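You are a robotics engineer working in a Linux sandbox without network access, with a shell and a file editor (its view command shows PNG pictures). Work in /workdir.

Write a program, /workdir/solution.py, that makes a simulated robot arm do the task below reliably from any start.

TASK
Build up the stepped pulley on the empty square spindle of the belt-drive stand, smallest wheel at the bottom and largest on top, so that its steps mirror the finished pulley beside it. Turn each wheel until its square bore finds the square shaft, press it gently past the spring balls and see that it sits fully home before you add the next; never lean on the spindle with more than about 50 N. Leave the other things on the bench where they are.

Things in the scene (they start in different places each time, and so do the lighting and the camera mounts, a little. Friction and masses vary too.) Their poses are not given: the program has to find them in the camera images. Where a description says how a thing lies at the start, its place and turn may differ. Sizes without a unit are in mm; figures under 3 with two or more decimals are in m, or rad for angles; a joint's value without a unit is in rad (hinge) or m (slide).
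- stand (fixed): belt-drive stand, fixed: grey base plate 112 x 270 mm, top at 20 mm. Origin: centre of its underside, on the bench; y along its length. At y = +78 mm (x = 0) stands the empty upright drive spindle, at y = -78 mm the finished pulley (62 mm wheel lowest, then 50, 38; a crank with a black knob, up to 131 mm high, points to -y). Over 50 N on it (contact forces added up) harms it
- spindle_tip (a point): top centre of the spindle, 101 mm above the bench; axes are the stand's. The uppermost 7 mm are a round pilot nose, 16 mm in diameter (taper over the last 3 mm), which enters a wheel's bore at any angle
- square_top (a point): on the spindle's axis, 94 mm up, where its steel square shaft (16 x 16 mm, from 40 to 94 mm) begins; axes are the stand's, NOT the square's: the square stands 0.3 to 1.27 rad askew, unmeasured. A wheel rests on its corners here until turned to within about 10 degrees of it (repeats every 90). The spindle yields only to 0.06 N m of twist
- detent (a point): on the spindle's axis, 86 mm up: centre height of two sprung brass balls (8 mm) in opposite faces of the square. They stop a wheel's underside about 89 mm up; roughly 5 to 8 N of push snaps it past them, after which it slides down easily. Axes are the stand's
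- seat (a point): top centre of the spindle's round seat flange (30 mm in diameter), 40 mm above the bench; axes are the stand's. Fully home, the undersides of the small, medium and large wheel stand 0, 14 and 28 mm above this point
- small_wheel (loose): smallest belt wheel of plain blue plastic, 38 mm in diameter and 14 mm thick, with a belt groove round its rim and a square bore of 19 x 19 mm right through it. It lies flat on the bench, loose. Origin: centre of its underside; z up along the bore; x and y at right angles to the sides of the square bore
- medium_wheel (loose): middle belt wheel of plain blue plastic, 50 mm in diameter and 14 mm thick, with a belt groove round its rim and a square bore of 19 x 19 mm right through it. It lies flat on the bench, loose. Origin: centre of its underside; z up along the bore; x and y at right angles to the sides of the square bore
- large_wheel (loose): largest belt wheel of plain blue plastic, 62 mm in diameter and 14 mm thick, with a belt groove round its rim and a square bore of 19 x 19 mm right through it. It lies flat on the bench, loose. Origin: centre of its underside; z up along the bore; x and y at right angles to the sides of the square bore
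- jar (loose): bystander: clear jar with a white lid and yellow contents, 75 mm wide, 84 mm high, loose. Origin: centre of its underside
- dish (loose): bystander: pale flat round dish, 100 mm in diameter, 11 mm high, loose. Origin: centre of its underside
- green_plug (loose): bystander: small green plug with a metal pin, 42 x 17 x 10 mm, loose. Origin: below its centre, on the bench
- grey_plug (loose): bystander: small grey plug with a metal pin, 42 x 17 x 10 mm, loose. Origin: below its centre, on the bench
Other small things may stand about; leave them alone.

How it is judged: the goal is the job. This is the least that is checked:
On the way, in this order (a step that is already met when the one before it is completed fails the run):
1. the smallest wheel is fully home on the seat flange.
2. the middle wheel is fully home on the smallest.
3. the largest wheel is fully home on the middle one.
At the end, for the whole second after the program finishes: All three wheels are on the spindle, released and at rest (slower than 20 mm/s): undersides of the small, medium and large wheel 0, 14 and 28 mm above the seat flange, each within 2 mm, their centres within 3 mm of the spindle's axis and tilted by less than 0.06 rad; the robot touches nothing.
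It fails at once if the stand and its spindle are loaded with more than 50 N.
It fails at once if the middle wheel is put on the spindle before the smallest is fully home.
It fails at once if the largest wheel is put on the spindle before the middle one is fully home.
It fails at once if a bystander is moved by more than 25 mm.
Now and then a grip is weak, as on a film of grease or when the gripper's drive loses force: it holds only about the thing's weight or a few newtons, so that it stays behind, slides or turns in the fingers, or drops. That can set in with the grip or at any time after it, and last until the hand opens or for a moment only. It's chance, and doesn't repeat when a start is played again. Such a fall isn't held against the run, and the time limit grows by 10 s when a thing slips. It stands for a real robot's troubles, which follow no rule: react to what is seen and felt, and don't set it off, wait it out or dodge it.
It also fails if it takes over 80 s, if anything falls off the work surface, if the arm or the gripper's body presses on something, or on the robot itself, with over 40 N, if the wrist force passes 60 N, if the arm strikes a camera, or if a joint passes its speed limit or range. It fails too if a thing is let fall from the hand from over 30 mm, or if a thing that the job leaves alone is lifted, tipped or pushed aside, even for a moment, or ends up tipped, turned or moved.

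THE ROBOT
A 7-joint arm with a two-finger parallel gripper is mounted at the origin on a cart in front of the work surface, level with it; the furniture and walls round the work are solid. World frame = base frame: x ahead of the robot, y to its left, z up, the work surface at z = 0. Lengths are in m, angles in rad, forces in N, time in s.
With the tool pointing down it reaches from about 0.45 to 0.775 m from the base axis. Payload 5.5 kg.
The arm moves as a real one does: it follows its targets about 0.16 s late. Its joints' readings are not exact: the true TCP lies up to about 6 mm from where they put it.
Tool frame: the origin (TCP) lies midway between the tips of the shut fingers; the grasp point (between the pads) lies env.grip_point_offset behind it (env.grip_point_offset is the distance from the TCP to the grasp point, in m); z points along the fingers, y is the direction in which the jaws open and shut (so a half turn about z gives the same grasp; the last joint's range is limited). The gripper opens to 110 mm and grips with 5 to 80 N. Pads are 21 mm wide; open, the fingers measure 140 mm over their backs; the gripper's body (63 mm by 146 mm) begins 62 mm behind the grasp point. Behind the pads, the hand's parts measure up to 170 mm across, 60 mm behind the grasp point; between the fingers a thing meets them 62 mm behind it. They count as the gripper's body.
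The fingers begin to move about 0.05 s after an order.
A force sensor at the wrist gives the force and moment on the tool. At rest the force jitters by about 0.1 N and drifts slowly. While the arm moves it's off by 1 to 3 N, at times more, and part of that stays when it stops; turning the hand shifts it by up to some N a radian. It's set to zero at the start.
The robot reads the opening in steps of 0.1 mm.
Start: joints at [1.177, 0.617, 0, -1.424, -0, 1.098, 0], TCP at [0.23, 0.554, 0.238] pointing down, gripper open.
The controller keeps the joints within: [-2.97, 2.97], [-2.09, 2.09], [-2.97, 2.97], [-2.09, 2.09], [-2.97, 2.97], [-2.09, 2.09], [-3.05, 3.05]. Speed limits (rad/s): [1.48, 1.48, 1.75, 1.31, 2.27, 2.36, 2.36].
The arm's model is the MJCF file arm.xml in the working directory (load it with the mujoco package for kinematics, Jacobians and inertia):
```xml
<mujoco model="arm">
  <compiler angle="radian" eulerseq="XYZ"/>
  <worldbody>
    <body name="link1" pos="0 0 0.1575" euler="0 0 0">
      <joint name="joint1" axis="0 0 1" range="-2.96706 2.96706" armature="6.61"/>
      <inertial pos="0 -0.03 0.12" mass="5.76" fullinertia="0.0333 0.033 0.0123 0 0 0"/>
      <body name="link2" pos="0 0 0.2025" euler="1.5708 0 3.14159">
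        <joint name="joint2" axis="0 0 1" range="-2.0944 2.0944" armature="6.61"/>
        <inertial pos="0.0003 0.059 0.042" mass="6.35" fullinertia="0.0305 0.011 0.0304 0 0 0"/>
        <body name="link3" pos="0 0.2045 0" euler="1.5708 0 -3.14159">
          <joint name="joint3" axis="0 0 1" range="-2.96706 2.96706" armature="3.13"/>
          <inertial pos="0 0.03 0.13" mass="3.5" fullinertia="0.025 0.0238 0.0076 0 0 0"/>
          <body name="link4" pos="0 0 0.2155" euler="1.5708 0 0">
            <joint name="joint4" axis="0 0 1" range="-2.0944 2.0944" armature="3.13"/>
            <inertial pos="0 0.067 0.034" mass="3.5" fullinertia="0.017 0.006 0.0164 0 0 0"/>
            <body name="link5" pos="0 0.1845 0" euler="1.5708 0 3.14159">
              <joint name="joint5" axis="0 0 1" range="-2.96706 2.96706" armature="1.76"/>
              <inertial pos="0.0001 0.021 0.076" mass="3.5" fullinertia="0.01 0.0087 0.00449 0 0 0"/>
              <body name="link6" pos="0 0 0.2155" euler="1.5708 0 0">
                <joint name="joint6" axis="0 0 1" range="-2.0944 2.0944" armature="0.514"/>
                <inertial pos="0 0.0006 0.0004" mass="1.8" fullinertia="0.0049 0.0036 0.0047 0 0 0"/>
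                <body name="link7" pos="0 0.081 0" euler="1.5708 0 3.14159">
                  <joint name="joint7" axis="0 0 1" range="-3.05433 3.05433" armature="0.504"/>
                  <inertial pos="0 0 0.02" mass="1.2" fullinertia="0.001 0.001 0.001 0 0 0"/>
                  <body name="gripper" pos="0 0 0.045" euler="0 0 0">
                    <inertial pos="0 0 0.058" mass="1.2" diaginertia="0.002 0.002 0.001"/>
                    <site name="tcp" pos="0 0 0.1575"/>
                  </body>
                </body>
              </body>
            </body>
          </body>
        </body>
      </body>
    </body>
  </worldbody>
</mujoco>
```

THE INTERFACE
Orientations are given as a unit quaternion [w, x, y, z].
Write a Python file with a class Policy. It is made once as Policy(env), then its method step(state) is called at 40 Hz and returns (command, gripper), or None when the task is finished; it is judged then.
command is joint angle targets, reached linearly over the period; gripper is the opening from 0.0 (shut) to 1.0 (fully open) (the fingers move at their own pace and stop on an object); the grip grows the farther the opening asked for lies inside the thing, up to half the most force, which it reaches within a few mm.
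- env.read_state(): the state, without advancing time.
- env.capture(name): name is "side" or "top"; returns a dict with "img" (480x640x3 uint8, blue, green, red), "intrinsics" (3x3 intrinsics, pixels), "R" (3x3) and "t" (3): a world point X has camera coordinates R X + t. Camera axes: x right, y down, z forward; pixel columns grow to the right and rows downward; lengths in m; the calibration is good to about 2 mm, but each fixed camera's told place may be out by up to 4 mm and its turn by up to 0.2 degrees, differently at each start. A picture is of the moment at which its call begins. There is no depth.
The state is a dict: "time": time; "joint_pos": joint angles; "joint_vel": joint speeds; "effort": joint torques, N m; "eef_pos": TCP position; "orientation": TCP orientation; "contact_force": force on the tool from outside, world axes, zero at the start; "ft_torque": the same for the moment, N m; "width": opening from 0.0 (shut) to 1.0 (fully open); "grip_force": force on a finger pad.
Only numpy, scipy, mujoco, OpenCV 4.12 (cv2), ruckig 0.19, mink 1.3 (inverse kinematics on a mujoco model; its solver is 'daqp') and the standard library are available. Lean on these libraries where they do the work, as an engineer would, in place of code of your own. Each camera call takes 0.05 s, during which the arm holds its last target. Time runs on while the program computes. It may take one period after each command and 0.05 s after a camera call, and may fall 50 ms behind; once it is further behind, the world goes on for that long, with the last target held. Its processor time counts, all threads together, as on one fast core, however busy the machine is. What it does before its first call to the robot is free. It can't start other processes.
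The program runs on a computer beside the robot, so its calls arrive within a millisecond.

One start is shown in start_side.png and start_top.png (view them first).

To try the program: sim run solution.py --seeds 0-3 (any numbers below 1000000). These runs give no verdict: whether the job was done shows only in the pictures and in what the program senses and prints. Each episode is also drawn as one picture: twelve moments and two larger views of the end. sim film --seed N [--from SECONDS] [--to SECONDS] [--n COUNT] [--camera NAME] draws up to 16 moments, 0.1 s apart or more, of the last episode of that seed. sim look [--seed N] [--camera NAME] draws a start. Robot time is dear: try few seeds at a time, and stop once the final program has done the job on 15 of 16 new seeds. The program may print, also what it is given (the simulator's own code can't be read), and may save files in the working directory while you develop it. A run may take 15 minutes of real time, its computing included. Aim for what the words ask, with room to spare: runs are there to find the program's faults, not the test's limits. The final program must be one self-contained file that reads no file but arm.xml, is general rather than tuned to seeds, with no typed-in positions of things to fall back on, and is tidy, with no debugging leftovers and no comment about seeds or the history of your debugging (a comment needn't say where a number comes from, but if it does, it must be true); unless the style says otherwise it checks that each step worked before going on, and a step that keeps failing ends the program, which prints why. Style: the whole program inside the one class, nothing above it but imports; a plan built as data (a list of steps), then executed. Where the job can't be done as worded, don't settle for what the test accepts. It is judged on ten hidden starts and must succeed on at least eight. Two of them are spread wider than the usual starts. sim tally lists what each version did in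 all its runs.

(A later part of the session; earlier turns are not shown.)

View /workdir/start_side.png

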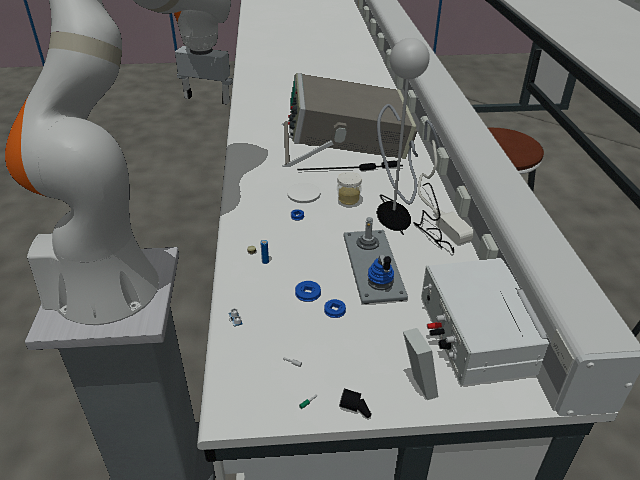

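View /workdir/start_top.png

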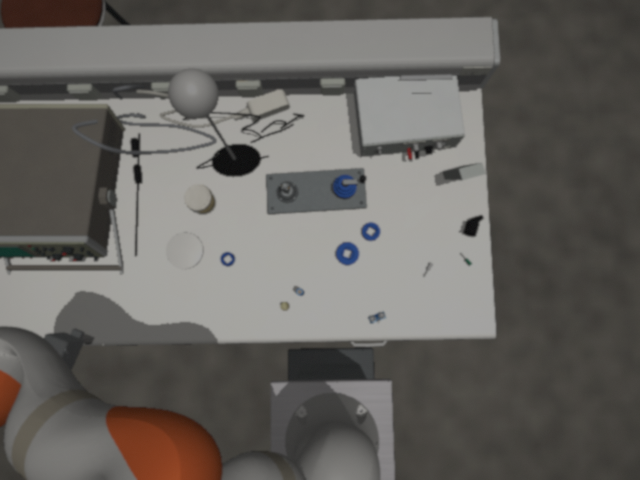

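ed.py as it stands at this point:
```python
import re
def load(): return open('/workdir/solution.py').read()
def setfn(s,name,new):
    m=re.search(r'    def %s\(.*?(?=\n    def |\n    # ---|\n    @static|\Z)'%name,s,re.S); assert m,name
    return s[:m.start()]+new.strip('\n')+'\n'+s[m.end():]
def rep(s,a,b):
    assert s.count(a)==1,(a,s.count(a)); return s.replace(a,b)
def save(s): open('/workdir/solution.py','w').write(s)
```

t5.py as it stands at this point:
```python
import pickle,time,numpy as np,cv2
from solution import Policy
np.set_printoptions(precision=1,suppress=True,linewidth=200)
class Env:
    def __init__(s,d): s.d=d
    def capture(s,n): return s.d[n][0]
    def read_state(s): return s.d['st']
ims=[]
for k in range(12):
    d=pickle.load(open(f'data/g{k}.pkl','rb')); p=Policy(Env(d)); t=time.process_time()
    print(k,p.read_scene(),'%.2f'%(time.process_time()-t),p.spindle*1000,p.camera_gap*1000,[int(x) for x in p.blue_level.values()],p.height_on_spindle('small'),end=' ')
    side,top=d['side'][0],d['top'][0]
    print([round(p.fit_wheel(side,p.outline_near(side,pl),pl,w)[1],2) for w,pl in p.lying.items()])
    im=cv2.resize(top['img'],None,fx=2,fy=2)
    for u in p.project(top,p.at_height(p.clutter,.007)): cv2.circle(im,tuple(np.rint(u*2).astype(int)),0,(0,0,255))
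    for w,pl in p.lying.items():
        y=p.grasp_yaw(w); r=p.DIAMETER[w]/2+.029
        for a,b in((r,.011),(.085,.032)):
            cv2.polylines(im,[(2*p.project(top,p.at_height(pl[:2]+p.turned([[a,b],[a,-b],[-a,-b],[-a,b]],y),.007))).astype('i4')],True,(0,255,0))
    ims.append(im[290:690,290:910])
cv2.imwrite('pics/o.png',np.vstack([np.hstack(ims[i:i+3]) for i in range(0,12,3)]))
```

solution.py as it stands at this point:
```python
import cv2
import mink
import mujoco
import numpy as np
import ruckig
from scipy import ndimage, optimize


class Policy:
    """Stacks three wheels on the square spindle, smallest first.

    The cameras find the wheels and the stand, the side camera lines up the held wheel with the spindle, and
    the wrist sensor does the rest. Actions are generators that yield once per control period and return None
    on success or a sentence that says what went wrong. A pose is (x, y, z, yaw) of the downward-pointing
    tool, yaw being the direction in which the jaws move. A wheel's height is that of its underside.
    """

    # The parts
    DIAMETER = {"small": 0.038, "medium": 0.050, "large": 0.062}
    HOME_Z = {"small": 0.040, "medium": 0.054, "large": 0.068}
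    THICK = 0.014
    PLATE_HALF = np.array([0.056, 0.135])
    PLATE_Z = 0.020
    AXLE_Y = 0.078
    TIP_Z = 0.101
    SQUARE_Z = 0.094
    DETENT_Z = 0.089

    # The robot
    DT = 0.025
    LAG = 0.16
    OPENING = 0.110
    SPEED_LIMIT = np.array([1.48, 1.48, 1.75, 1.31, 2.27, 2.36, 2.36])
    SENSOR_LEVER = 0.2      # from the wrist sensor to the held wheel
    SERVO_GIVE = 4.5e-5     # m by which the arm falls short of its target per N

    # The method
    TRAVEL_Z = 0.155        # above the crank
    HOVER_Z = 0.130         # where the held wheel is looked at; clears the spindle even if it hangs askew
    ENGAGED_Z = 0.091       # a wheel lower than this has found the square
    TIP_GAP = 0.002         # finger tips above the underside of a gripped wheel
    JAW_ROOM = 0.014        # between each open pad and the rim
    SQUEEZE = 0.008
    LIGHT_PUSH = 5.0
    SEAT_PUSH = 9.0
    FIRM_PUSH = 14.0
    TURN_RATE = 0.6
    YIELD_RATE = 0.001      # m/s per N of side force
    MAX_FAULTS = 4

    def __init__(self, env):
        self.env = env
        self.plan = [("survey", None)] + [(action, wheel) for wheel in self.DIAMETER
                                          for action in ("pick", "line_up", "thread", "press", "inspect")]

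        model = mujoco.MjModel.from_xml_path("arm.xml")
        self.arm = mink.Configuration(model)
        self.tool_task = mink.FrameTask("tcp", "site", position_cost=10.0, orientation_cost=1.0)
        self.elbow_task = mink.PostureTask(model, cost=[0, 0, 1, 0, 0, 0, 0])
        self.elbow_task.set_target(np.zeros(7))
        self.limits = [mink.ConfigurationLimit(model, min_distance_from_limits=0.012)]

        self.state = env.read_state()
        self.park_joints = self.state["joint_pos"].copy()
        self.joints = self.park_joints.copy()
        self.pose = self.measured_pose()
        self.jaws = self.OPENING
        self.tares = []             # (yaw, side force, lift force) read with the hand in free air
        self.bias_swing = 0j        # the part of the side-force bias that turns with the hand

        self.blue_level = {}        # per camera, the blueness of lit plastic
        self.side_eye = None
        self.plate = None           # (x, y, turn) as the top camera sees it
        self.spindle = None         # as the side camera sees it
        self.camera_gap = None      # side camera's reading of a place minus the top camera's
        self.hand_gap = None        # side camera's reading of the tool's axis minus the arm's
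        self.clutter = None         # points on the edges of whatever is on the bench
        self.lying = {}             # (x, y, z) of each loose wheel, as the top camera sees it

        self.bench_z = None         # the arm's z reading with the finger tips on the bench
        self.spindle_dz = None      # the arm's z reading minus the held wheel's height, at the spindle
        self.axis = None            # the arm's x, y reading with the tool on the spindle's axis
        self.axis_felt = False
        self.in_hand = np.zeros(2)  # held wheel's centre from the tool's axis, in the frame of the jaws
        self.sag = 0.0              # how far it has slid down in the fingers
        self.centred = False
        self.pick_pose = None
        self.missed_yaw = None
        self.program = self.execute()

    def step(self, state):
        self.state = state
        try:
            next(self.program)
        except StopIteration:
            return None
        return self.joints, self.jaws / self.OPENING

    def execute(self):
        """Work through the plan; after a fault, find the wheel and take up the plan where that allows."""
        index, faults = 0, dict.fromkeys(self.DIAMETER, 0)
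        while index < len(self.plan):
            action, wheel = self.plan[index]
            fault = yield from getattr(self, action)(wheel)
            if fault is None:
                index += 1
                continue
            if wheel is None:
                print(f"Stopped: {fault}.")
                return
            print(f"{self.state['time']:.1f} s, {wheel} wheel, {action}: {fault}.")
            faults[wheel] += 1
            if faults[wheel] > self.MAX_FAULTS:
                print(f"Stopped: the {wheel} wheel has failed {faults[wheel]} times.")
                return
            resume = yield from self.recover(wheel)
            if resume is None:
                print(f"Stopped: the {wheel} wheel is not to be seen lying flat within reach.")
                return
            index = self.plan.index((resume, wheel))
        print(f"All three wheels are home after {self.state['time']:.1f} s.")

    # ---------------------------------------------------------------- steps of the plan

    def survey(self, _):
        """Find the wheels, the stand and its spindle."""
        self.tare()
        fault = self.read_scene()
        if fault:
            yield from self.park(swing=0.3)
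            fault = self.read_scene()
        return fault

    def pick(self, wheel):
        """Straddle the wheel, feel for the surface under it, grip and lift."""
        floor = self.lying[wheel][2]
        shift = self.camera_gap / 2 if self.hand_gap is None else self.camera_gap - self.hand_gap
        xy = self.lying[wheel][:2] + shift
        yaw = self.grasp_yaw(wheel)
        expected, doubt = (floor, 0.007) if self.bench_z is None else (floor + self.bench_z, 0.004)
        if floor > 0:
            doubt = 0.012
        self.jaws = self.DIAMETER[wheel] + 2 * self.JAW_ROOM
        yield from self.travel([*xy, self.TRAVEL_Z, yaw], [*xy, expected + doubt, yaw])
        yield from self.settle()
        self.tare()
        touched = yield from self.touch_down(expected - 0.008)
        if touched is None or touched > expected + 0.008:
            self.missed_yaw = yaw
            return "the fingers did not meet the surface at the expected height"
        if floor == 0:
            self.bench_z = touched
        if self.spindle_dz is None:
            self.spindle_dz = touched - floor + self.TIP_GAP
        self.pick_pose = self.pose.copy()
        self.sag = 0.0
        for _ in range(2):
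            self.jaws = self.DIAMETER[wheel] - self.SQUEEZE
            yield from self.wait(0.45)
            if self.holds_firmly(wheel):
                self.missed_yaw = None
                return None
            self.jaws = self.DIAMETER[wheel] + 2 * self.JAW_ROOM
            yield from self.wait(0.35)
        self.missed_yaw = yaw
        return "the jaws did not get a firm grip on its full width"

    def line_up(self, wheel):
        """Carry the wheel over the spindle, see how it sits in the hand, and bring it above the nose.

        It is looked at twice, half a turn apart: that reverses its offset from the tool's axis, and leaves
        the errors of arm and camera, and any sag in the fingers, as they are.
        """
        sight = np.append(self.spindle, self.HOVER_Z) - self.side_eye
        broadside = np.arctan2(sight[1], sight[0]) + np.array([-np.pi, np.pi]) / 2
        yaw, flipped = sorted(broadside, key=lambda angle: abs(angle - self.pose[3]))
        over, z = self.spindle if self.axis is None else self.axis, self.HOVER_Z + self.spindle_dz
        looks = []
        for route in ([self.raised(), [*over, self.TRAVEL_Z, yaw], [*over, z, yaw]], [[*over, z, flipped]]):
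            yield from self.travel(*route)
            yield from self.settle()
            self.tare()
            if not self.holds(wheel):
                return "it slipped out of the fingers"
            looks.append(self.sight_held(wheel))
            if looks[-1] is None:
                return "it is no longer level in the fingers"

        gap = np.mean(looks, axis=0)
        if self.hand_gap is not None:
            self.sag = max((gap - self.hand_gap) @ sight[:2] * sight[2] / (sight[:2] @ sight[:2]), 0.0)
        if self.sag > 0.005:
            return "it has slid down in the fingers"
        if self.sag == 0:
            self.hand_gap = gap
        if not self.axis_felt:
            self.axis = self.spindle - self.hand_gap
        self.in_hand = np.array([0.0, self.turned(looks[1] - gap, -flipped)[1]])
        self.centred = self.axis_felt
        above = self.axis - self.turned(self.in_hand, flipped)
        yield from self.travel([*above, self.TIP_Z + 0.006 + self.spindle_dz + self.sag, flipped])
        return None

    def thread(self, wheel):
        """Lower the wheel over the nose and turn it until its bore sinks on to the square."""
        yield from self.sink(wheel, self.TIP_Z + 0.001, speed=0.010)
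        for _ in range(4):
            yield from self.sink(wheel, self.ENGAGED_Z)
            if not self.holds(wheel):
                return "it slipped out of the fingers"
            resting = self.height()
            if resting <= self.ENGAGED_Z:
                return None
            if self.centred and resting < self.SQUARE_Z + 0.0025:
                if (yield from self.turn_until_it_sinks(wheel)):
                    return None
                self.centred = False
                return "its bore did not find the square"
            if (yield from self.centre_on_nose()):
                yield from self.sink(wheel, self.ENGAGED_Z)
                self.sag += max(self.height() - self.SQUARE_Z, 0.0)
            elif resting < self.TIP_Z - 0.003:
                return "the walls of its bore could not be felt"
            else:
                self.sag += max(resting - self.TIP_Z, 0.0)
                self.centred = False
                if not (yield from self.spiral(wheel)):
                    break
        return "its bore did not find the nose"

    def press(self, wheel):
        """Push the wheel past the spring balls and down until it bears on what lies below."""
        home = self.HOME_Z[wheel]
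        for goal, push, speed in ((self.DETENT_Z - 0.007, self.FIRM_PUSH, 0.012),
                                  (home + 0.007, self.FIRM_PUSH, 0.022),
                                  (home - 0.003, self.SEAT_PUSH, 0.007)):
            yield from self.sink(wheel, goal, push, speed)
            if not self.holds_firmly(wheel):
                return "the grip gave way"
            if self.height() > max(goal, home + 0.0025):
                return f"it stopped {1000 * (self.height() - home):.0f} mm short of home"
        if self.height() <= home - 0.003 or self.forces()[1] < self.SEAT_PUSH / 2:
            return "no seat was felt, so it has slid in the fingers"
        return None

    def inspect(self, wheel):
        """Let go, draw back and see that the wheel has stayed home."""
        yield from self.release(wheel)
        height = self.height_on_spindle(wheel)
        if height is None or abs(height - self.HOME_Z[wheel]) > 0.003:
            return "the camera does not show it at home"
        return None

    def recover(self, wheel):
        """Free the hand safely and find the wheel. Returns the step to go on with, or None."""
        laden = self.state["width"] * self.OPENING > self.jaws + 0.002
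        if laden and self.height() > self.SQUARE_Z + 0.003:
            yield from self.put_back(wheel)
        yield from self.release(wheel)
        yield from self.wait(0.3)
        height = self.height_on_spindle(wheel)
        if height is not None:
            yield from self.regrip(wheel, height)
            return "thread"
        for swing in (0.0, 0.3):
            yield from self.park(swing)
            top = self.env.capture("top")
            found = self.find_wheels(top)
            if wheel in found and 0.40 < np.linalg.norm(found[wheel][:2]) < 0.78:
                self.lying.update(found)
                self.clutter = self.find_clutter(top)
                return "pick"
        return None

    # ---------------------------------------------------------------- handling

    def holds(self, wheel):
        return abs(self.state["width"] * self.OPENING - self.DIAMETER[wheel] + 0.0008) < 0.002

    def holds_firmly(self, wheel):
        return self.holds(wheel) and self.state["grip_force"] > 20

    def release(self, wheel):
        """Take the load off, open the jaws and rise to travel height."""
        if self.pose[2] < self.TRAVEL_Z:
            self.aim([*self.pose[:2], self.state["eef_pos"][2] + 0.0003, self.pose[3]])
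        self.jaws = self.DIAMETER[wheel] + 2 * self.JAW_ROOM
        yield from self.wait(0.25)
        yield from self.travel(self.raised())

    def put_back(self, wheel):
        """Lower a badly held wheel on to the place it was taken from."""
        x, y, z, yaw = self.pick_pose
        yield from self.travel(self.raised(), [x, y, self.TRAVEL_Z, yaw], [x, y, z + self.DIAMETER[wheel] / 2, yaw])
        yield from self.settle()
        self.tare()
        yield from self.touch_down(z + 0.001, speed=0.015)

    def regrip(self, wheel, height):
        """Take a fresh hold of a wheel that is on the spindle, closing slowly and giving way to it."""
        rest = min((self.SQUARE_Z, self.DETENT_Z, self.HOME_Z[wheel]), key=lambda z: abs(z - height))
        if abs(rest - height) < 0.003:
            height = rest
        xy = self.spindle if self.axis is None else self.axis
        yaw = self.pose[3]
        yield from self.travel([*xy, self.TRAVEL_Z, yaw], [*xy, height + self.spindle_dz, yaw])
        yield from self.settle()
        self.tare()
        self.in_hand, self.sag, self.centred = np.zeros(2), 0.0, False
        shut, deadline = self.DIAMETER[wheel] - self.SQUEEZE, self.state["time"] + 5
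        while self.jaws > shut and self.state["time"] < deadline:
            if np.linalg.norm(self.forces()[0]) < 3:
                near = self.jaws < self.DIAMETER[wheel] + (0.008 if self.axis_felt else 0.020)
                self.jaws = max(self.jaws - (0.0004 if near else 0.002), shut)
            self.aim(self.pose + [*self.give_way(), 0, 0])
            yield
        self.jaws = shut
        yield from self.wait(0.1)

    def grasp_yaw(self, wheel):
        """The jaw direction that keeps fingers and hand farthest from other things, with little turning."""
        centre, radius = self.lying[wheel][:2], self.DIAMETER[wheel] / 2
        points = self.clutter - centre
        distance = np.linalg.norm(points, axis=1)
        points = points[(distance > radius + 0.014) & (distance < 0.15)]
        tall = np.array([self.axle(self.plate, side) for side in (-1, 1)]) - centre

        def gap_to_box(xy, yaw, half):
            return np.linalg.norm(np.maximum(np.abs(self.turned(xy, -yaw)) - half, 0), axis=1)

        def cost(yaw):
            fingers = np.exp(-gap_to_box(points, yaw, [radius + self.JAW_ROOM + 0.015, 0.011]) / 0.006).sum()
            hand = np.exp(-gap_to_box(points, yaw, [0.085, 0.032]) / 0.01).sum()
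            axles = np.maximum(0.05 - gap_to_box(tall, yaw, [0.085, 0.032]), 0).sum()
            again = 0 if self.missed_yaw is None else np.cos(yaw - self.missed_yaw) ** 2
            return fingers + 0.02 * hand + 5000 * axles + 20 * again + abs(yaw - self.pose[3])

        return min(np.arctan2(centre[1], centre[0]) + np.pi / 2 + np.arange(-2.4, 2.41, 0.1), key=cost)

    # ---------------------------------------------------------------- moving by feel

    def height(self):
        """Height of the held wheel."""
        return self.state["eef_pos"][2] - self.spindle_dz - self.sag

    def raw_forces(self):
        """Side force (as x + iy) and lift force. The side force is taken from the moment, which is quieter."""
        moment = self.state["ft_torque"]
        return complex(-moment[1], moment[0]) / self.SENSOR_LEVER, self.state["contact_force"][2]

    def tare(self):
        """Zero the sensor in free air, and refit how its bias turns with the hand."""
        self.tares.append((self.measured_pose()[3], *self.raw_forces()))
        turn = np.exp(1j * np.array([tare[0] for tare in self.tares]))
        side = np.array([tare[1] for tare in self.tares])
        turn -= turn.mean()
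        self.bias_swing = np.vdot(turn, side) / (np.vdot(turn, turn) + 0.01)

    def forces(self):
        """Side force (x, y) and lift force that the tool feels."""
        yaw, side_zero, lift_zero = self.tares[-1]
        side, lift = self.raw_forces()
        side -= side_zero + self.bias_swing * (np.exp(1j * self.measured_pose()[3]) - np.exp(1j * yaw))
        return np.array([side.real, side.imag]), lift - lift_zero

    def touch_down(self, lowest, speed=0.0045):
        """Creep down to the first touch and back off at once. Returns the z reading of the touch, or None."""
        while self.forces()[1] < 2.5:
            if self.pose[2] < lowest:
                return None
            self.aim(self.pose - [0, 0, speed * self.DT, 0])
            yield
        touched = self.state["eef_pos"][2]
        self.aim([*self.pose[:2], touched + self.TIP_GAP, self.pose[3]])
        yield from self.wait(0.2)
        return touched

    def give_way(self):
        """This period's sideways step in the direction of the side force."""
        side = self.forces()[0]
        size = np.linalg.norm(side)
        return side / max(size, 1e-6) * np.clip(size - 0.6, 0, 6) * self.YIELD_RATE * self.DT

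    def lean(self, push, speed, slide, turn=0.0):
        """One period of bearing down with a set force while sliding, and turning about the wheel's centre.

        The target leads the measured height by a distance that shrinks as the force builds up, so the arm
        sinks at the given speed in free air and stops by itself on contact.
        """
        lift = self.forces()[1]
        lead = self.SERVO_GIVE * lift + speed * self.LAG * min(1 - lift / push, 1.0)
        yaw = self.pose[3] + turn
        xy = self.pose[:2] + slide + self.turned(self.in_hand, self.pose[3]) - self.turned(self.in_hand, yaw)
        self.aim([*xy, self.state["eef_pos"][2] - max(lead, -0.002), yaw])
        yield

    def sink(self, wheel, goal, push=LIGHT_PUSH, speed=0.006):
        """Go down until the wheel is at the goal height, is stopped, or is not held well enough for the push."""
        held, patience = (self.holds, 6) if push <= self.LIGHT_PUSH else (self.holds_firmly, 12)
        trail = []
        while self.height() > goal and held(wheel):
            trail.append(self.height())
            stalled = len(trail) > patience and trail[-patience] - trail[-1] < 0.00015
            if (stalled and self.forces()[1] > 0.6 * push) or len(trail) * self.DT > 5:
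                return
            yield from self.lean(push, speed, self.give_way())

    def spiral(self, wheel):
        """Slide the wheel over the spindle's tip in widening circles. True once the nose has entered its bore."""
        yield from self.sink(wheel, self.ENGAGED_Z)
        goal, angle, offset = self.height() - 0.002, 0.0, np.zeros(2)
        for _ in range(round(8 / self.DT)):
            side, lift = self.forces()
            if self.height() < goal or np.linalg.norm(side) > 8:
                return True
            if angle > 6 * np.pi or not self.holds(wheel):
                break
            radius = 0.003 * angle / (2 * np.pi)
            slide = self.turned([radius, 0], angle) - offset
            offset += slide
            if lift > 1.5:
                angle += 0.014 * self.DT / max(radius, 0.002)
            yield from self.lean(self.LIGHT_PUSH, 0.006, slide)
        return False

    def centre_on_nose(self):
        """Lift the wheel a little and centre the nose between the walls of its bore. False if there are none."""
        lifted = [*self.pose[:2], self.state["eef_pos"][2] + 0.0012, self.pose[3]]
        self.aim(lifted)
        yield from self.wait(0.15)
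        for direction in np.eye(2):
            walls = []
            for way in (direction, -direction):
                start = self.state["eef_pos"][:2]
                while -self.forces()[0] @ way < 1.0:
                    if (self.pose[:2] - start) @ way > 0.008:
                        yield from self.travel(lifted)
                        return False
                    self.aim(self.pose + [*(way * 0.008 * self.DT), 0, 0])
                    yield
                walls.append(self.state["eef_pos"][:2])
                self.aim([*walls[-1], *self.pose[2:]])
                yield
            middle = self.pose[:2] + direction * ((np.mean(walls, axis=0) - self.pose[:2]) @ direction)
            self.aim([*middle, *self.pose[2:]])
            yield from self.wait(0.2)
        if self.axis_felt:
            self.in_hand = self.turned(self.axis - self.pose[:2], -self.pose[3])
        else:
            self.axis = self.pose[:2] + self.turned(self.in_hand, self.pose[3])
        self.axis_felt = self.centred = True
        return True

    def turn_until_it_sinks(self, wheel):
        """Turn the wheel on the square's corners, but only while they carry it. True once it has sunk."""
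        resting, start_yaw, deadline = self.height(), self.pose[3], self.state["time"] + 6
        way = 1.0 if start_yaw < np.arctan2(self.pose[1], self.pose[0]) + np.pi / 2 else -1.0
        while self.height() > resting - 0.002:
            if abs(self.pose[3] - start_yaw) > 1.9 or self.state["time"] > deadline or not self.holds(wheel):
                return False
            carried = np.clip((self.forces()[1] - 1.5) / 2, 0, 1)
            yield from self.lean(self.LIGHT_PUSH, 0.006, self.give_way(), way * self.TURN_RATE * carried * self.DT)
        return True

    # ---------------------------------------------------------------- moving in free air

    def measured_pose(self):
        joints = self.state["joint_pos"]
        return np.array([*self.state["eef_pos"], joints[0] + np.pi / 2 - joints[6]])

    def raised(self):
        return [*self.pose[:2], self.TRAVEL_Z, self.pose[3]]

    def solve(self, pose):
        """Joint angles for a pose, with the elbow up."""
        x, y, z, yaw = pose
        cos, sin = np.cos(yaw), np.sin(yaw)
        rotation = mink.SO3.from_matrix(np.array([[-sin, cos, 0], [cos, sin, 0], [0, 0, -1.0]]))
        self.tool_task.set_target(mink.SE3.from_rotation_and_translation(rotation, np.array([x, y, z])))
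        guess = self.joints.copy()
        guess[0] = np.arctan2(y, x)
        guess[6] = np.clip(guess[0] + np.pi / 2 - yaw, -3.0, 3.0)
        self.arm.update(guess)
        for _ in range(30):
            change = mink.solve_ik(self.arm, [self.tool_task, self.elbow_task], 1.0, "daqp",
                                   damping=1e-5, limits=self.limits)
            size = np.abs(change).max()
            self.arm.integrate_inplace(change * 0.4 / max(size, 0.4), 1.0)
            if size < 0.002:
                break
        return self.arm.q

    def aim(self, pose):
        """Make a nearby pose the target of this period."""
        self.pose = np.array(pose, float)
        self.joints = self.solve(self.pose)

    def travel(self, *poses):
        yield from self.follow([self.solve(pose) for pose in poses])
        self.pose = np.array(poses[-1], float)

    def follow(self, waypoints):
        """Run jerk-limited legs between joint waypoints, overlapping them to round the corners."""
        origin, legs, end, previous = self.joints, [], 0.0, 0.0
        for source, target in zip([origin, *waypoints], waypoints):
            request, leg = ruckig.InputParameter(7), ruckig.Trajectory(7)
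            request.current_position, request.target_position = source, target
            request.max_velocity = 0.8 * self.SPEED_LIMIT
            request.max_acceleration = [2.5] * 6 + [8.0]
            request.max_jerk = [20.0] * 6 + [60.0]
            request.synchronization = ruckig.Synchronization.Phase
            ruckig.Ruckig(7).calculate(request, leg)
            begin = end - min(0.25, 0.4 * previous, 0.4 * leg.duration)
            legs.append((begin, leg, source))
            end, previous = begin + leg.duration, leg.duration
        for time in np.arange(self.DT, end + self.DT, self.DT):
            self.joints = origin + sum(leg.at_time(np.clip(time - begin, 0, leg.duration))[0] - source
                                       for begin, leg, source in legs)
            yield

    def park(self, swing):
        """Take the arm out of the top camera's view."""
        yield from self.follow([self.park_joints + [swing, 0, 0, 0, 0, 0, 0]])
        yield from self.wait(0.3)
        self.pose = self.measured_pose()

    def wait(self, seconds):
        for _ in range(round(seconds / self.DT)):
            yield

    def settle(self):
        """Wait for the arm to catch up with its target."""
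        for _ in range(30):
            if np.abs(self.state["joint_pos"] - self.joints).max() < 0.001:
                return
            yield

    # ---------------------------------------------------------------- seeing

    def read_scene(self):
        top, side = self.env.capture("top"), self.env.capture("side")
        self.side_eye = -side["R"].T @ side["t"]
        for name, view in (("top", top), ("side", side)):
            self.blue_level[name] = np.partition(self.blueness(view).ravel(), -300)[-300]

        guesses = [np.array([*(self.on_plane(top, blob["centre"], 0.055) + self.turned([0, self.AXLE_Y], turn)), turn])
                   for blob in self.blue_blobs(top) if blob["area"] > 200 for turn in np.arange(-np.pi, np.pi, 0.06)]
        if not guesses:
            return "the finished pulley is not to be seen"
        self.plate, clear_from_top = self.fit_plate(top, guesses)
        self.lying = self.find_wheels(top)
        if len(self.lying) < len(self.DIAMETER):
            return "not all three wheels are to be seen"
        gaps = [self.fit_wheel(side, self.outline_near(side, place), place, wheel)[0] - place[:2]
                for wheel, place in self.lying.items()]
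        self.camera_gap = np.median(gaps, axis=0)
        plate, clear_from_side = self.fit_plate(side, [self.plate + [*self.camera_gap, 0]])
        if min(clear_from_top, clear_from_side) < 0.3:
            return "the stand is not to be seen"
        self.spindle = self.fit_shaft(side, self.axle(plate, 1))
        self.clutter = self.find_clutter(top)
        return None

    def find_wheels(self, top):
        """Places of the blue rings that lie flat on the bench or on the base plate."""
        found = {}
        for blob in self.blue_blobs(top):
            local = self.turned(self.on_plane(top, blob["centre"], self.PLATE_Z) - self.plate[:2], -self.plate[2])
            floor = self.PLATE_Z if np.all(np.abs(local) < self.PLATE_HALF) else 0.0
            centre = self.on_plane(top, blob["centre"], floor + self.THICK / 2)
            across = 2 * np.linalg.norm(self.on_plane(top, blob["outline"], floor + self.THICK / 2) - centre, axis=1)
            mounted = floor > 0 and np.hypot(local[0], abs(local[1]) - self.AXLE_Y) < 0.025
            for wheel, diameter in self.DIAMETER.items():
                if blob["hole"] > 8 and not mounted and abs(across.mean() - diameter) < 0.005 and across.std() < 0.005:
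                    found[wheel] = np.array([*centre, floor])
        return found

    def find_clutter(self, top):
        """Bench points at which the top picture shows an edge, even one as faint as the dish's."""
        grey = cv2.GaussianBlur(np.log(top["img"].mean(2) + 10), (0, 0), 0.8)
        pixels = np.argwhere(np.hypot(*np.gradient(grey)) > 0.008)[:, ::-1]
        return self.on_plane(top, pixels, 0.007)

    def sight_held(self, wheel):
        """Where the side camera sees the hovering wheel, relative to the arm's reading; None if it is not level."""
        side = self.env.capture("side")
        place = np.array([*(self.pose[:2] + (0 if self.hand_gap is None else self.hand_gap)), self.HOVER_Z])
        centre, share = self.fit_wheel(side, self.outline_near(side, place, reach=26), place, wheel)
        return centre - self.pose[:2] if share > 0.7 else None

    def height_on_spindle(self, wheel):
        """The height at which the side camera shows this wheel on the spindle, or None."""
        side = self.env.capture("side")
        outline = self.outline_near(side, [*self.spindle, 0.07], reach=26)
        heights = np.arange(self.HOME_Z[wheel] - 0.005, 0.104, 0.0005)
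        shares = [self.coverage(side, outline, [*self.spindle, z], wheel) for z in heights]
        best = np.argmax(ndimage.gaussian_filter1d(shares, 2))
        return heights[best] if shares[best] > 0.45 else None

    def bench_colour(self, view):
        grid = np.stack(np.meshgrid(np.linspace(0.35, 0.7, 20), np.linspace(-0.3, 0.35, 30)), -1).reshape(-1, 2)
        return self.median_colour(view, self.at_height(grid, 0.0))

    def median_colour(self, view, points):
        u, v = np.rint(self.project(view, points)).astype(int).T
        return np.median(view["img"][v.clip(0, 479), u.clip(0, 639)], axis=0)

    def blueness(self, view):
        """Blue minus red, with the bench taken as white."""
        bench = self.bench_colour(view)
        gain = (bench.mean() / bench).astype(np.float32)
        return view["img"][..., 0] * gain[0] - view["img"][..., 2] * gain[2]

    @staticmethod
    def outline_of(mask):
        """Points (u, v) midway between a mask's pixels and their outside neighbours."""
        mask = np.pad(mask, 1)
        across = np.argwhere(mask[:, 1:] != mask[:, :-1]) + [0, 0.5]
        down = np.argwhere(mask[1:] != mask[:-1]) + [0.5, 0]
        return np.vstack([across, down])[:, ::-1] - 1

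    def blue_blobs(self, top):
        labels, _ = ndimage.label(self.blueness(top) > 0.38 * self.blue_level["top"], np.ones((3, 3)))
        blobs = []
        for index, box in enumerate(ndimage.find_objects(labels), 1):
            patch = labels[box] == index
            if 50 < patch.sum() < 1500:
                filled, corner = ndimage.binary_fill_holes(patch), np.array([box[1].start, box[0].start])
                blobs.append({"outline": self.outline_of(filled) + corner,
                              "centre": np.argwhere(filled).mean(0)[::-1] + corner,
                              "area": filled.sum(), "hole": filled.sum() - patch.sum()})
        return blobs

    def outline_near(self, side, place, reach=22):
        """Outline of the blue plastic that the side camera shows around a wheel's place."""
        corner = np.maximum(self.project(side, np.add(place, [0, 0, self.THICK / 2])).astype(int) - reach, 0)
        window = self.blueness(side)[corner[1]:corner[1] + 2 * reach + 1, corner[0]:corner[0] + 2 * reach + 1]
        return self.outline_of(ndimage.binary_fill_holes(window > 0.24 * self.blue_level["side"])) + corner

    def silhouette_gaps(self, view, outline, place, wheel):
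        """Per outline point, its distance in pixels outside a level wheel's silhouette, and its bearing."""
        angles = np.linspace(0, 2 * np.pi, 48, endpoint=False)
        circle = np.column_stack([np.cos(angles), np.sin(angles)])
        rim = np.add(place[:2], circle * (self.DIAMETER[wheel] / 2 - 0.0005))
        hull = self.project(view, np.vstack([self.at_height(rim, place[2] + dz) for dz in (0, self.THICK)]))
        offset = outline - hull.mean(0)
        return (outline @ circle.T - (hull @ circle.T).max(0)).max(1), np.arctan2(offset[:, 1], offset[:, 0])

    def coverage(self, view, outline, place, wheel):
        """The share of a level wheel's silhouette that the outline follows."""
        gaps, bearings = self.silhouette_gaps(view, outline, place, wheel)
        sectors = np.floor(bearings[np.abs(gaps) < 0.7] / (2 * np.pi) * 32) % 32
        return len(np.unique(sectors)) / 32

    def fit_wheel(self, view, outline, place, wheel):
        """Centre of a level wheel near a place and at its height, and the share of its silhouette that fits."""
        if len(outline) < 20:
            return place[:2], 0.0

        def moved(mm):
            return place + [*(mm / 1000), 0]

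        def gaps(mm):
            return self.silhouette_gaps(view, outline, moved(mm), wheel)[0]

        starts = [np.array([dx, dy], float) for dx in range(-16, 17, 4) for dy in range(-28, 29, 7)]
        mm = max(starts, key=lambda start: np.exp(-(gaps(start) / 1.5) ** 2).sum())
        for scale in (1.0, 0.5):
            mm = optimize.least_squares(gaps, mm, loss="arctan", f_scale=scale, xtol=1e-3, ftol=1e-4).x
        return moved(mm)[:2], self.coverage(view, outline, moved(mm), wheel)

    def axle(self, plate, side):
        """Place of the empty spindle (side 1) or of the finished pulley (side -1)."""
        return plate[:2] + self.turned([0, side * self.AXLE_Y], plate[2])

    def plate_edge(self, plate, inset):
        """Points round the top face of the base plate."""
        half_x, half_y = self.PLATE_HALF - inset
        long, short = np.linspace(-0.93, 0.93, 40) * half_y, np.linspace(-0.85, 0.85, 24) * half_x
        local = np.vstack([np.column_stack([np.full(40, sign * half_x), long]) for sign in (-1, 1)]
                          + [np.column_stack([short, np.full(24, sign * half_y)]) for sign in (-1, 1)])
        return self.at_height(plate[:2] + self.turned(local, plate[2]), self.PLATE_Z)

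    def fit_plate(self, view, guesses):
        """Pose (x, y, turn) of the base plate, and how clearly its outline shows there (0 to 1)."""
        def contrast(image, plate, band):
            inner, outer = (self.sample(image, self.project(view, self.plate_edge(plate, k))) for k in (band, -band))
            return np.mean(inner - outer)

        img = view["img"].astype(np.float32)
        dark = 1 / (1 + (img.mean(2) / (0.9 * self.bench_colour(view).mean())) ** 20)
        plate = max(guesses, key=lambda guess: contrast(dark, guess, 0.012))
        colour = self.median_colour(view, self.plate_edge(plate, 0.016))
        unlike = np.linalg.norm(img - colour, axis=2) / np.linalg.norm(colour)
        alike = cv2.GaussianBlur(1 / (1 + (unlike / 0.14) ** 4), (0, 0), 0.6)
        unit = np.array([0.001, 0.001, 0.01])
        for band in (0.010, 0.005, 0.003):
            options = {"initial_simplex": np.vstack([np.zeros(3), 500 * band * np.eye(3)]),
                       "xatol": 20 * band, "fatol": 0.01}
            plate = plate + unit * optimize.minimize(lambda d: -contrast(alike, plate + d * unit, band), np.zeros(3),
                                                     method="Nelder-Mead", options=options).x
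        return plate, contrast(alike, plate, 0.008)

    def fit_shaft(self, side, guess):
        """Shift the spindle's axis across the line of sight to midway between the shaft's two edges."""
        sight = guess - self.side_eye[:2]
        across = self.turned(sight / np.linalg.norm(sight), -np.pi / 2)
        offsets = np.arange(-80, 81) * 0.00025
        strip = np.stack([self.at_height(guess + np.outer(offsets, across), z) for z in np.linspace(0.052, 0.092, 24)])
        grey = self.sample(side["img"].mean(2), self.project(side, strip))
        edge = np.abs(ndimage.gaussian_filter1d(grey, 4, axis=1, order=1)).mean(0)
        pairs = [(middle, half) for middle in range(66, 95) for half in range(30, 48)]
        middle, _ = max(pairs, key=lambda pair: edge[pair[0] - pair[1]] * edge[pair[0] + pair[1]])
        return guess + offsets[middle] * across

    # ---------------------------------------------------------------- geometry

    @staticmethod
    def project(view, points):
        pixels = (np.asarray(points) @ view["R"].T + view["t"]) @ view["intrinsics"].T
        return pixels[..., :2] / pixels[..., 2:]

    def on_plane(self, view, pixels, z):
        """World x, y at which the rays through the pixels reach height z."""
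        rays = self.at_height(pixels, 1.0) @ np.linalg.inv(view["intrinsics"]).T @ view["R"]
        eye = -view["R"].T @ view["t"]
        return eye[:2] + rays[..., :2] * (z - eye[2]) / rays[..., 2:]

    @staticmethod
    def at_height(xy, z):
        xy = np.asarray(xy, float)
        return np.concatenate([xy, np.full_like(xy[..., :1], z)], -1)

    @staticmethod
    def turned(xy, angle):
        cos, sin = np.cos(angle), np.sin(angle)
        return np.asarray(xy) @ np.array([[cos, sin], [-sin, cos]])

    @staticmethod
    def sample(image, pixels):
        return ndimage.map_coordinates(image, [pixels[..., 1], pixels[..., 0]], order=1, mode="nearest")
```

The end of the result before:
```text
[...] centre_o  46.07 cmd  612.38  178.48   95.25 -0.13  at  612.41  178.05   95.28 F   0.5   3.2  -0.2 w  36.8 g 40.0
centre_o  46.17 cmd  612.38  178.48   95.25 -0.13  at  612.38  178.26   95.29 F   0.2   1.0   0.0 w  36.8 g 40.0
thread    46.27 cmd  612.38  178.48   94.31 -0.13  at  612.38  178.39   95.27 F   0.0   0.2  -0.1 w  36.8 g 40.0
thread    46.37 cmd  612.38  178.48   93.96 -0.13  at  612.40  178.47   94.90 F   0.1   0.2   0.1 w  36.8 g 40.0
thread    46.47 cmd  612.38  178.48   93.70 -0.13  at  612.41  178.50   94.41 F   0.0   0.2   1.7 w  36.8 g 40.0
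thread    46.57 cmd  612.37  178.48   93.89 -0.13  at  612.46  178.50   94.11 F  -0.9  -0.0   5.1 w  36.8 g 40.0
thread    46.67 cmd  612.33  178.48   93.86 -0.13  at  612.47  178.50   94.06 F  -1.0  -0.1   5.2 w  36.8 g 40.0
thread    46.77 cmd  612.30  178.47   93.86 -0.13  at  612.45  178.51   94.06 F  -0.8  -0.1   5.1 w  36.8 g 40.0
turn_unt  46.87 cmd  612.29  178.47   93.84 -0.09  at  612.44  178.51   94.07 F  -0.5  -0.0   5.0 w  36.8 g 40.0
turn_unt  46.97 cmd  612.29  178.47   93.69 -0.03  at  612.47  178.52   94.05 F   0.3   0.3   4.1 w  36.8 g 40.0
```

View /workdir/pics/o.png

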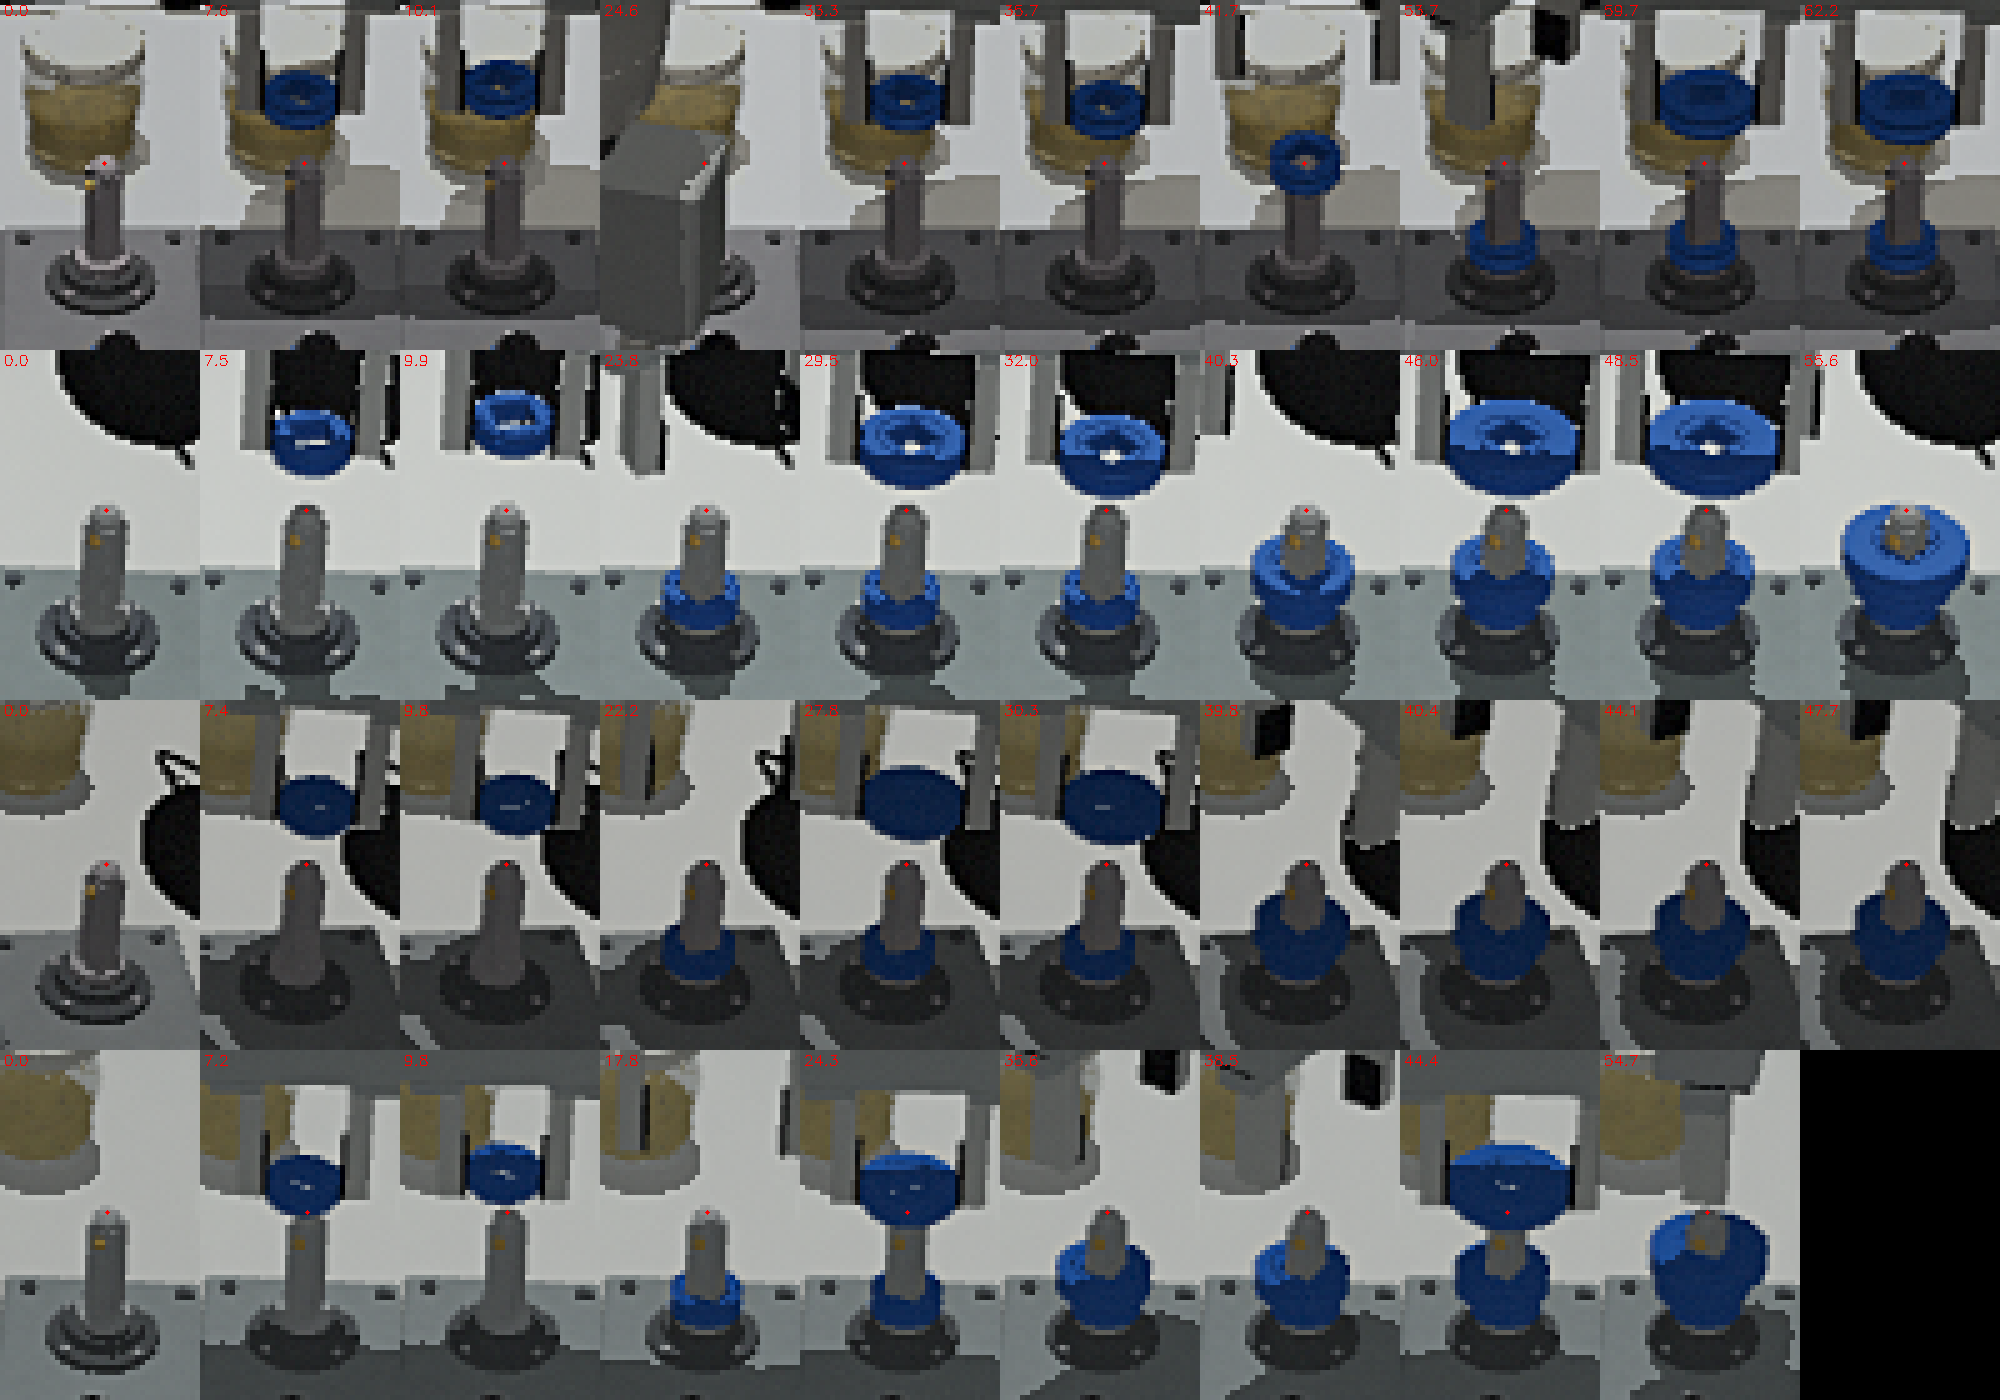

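```bash
cd /workdir; python - <<'E'
from ed import *
s=load()
s=setfn(s,'height_on_spindle','''
    def height_on_spindle(self, wheel):
        """The height at which the side camera shows this wheel on the spindle, above the smaller ones, or None."""
        side = self.env.capture("side")
        mask, corner = self.blue_near(side, [*self.spindle, 0.07], 26)
        pixels, blue = np.argwhere(np.ones_like(mask))[:, ::-1] + corner, mask.ravel()

        def covered(name, z):
            return np.clip(0.5 - self.silhouette_gaps(side, pixels, [*self.spindle, z], name)[0], 0, 1)

        below = np.max([np.zeros(blue.size)] + [covered(name, z) for name, z in self.HOME_Z.items()
                                                if z < self.HOME_Z[wheel]], axis=0)
        foot, tip = self.project(side, [[*self.spindle, 0.0], [*self.spindle, self.TIP_Z]])
        across = self.turned((tip - foot) / np.linalg.norm(tip - foot), np.pi / 2)
        beside_shaft = np.abs((pixels - foot) @ across) > 4

        def match(z):
            added = np.maximum(covered(wheel, z) - below, 0) * beside_shaft
            return added @ np.where(blue, 1, -1), added.sum()

        coarse = max(np.arange(self.HOME_Z[wheel] - 0.006, 0.106, 0.003), key=lambda z: match(z)[0])
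        height = max(coarse + np.arange(-4, 5) * 0.0005, key=lambda z: match(z)[0])
        agreement, area = match(height)
        return height if agreement > 0.3 * area else None
''')
s=setfn(s,'outline_near','''
    def blue_near(self, side, place, reach):
        """Mask of the blue plastic that the side camera shows around a wheel's place, and its first pixel."""
        corner = np.maximum(self.project(side, np.add(place, [0, 0, self.THICK / 2])).astype(int) - reach, 0)
        window = self.blueness(side)[corner[1]:corner[1] + 2 * reach + 1, corner[0]:corner[0] + 2 * reach + 1]
        return ndimage.binary_fill_holes(window > 0.24 * self.blue_level["side"]), corner

    def outline_near(self, side, place):
        mask, corner = self.blue_near(side, place, 26)
        return self.outline_of(mask) + corner
''')
s=rep(s,", reach=26), place","), place")
s=rep(s,"""        self.spindle = self.fit_shaft(side, self.axle(plate, 1))
""","""
        # Straight edges along pixel rows are coarse, so the finished pulley's round rim has an equal say.
        pulley = np.append(self.axle(plate, -1), self.HOME_Z["small"])
        outline = self.outline_near(side, pulley)
        front = outline[outline[:, 1] > self.project(side, pulley + [0, 0, self.THICK])[1]]
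        shift = np.clip(self.fit_wheel(side, front, pulley, "large")[0] - pulley[:2], -0.006, 0.006)
        self.spindle = self.fit_shaft(side, self.axle(plate, 1) + shift / 2)
""")
# pick
s=rep(s,"""        yaw = self.grasp_yaw(wheel)
""","""        room = self.JAW_ROOM if self.hand_gap is not None else self.FIRST_JAW_ROOM
        yaw = self.grasp_yaw(wheel, room)
""")
s=rep(s,"(floor + self.bench_z, 0.004)","(floor + self.bench_z, 0.003)")
s=rep(s,"""        self.jaws = self.DIAMETER[wheel] + 2 * self.JAW_ROOM
        yield from self.travel([*xy""","""        self.jaws = min(self.DIAMETER[wheel] + 2 * room, self.OPENING)
        yield from self.travel([*xy""")
s=rep(s,"    SQUEEZE","    FIRST_JAW_ROOM = 0.022  # the same, until arm and cameras have been compared\n    SQUEEZE")
s=rep(s,"def grasp_yaw(self, wheel):","def grasp_yaw(self, wheel, room):")
s=rep(s,"radius + self.JAW_ROOM + 0.015","radius + room + 0.015")
s=rep(s,"""            return fingers + 0.02 * hand + 5000 * axles + 20 * again + abs(yaw - self.pose[3])""",
"""            unsure = 0 if self.hand_gap is not None else np.sin(yaw - np.arctan2(sight[1], sight[0])) ** 2
            return fingers + 0.02 * hand + 5000 * axles + 20 * again + 4 * unsure + abs(yaw - self.pose[3])""")
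s=rep(s,"""        def gap_to_box""","""        sight = centre - self.side_eye[:2]

        def gap_to_box""")
s=rep(s,"""for side in (-1, 1)]) - centre

""","""for side in (-1, 1)]) - centre
""")
s=rep(s,'''with little turning."""''','''with little turning.

        At first the wheel's place is least sure along the side camera's line of sight, so the jaws favour that.
        """''')
s=rep(s,'''    def holds_firmly(self, wheel):
        return self.holds(wheel) and self.state["grip_force"] > 20
''','''    def holds_firmly(self, wheel):
        return self.holds(wheel) and self.state["grip_force"] > 34

    def can_go_on(self, wheel):
        """A weak grip will do until the wheel is on the nose, where it can be gripped afresh."""
        return self.holds_firmly(wheel) or (self.holds(wheel) and self.height() > self.SQUARE_Z + 0.001)
''')
s=setfn(s,'sink','''
    def sink(self, wheel, goal, push=LIGHT_PUSH, speed=0.006):
        """Go down until the wheel is at the goal height or has stopped, or the grip gives way."""
        patience = 6 if push <= self.LIGHT_PUSH else 12
        trail = []
        while self.height() > goal and self.can_go_on(wheel) and len(trail) * self.DT < 5:
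            trail.append(self.height())
            side, lift = self.forces()
            stalled = len(trail) > patience and trail[-patience] - trail[-1] < 0.00015
            if stalled and lift > 0.6 * push and np.linalg.norm(side) < 0.25 * push:
                return
            yield from self.lean(push, speed, self.give_way())
''')
s=rep(s,"YIELD_RATE = 0.001 ","YIELD_RATE = 0.0014")
s=rep(s,"np.clip(size - 0.6, 0, 6)","np.clip(size - 0.5, 0, 5)")
s=rep(s,"@ way > 0.008","@ way > 0.011")
s=rep(s,"""        if self.axis_felt:
            self.in_hand = self.turned(self.axis - self.pose[:2], -self.pose[3])
        else:
            self.axis = self.pose[:2] + self.turned(self.in_hand, self.pose[3])
        self.axis_felt = self.centred = True
""","""        if self.in_hand_seen and not self.axis_felt:
            self.axis, self.axis_felt = self.pose[:2] + self.turned(self.in_hand, self.pose[3]), True
        else:
            self.in_hand = self.turned(self.axis - self.pose[:2], -self.pose[3])
        self.centred = True
""")
s=rep(s,"        self.centred = self.axis_felt\n","        self.in_hand_seen, self.centred = True, self.axis_felt\n")
s=rep(s,"        self.sag = 0.0              #","        self.in_hand_seen = False\n        self.sag = 0.0              #")
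s=rep(s,"""        self.in_hand, self.sag, self.centred = np.zeros(2), 0.0, False
""","""        self.in_hand, self.sag = np.zeros(2), 0.0
        self.in_hand_seen = self.centred = False
""")
s=rep(s,"""        xy = self.spindle if self.axis is None else self.axis
        yaw = self.pose[3]
        yield from self.travel([*xy, self.TRAVEL_Z, yaw], [*xy, height + self.spindle_dz, yaw])
""","""        yaw = self.pose[3]
        self.jaws = self.DIAMETER[wheel] + 2 * self.FIRST_JAW_ROOM
        yield from self.travel([*self.axis, self.TRAVEL_Z, yaw], [*self.axis, height + self.spindle_dz, yaw])
""")
s=rep(s,"(0.008 if self.axis_felt else 0.020)","(0.008 if self.hand_gap is not None else 0.024)")
s=rep(s,"over, z = self.spindle if self.axis is None else self.axis, self.HOVER_Z","over, z = self.axis, self.HOVER_Z")
s=rep(s,"+ shift / 2)\n","+ shift / 2)\n        self.axis = self.spindle - self.camera_gap / 2\n")
s=rep(s,"yield from self.sink(wheel, self.TIP_Z + 0.001, speed=0.010)","yield from self.sink(wheel, (self.SQUARE_Z if self.centred else self.TIP_Z) + 0.002, speed=0.009)")
s=rep(s,"""            if not self.holds(wheel):
                return "it slipped out of the fingers"
            resting""","""            if not self.can_go_on(wheel):
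                return "the grip gave way"
            resting""")
s=rep(s,"> deadline or not self.holds(wheel)","> deadline or not self.can_go_on(wheel)")
s=rep(s,"""                self.centred = False
                return "its bore did not find the square"
""","""                return "its bore did not find the square" if self.can_go_on(wheel) else "the grip gave way"
""")
s=rep(s,"""if not self.holds_firmly(wheel):
                return "the grip""","""if not self.can_go_on(wheel):
                return "the grip""")
s=rep(s,"self.HOME_Z[wheel]) > 0.003","self.HOME_Z[wheel]) > 0.0035")
s=rep(s,"""            return "thread"
""","""            return "thread"
        side, place = self.env.capture("side"), self.lying[wheel] + [*self.camera_gap, 0]
        centre, share = self.fit_wheel(side, self.outline_near(side, place), place, wheel)
        if share > 0.9:
            self.lying[wheel][:2] = centre - self.camera_gap
            return "pick"
""")
save(s)
E
sed -i 's/p.grasp_yaw(w)/p.grasp_yaw(w,.022)/' t5.py; python t5.py
cat > t7.py <<'E'
import pickle,sys,glob,time,numpy as np
from solution import Policy
d=pickle.load(open('data/g0.pkl','rb'))
class Env:
    def capture(s,n): return s.v[n]
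    def read_state(s): return d['st']
for f in sorted(glob.glob('logs/*.pkl')):
    log,pics,sp,bl=pickle.load(open(f,'rb')); e=Env(); p=Policy(e)
    e.v={'top':pics[0][3],'side':pics[1][3]}; p.read_scene(); print(f,((p.spindle-sp)*1000).round(1))
    for t,n,tag,c in pics:
        if n=='side' and tag in('inspect','recover'):
            e.v['side']=c; t0=time.process_time()
            print('   ',round(t),[None if h is None else round(float(h)*1000,1) for h in (p.height_on_spindle(w) for w in p.DIAMETER)],end='')
    print('  %.3f'%((time.process_time()-t0)/3))
E
python t7.py
```

```text
0 None 0.18 [597.   42.1] [ 5.2 -8.2] [86, 122] None [1.0, 1.0, 1.0]
1 None 0.17 [680.5   6.1] [-2.8  5. ] [86, 111] None [1.0, 1.0, 1.0]
2 None 0.17 [655.2 101.7] [ 1.9 -1.7] [77, 106] None [1.0, 1.0, 1.0]
3 None 0.16 [620.2 128.2] [-5.   1.4] [84, 116] None [1.0, 1.0, 0.94]
4 None 0.17 [682.2  14.8] [ 1.8 -2.1] [93, 89] None [0.97, 1.0, 1.0]
5 None 0.16 [610.6 191.6] [-1.9  3.9] [91, 128] None [0.97, 1.0, 1.0]
6 None 0.17 [662.   53.5] [2.3 5.1] [69, 117] None [1.0, 1.0, 1.0]
7 None 0.16 [650.5  -9.5] [-4.7  0.5] [84, 121] None [1.0, 1.0, 0.97]
8 None 0.16 [629.4  85.3] [ 2.3 -5.7] [79, 78] None [1.0, 1.0, 1.0]
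9 None 0.16 [540.7  28.7] [-11.2   2. ] [82, 87] None [1.0, 1.0, 1.0]
10 None 0.16 [665.8   5.5] [-2.4  5.9] [74, 66] None [1.0, 1.0, 1.0]
11 None 0.16 [572.7 -66.8] [6.  5.1] [93, 90] None [1.0, 1.0, 1.0]
logs/30215.pkl [0.3 1.2]
    22 [41.0, None, None]    40 [46.0, 54.5, None]    40 [46.0, 54.5, None]    44 [43.5, 54.5, None]    47 [46.0, 54.5, None]    48 [46.0, 54.5, None]    52 [46.0, 54.5, None]    52 [46.0, 54.5, None]    56 [46.0, 54.5, None]  0.012
logs/4150.pkl [0.1 0. ]
    24 [41.0, None, None]    40 [50.0, 55.0, None]    56 [64.5, 74.0, 68.5]  0.012
logs/4166.pkl [0.3 0.7]
    22 [38.5, None, None]    40 [42.5, 51.5, None]    40 [42.5, 51.5, None]    44 [42.0, 52.0, None]    48 [42.0, 51.5, None]    51 [42.0, 51.5, None]  0.012
logs/61688.pkl [0.3 1.6]
    25 [None, None, None]    42 [93.5, None, None]    54 [41.5, None, None]    79 [55.0, 55.0, None]    79 [55.0, 55.0, None]    84 [55.0, 54.5, None]    89 [55.0, 54.5, None]  0.012
logs/6734.pkl [0.1 1. ]
    20 [40.0, None, None]    34 [41.5, 52.5, None]    36 [42.0, 53.5, None]    48 [76.0, 73.0, 68.0]  0.012
logs/76018.pkl [0.1 0.4]
    18 [40.5, None, None]    36 [57.0, 54.0, None]    39 [57.0, 54.5, None]    55 [68.5, 72.0, 67.0]  0.012
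```

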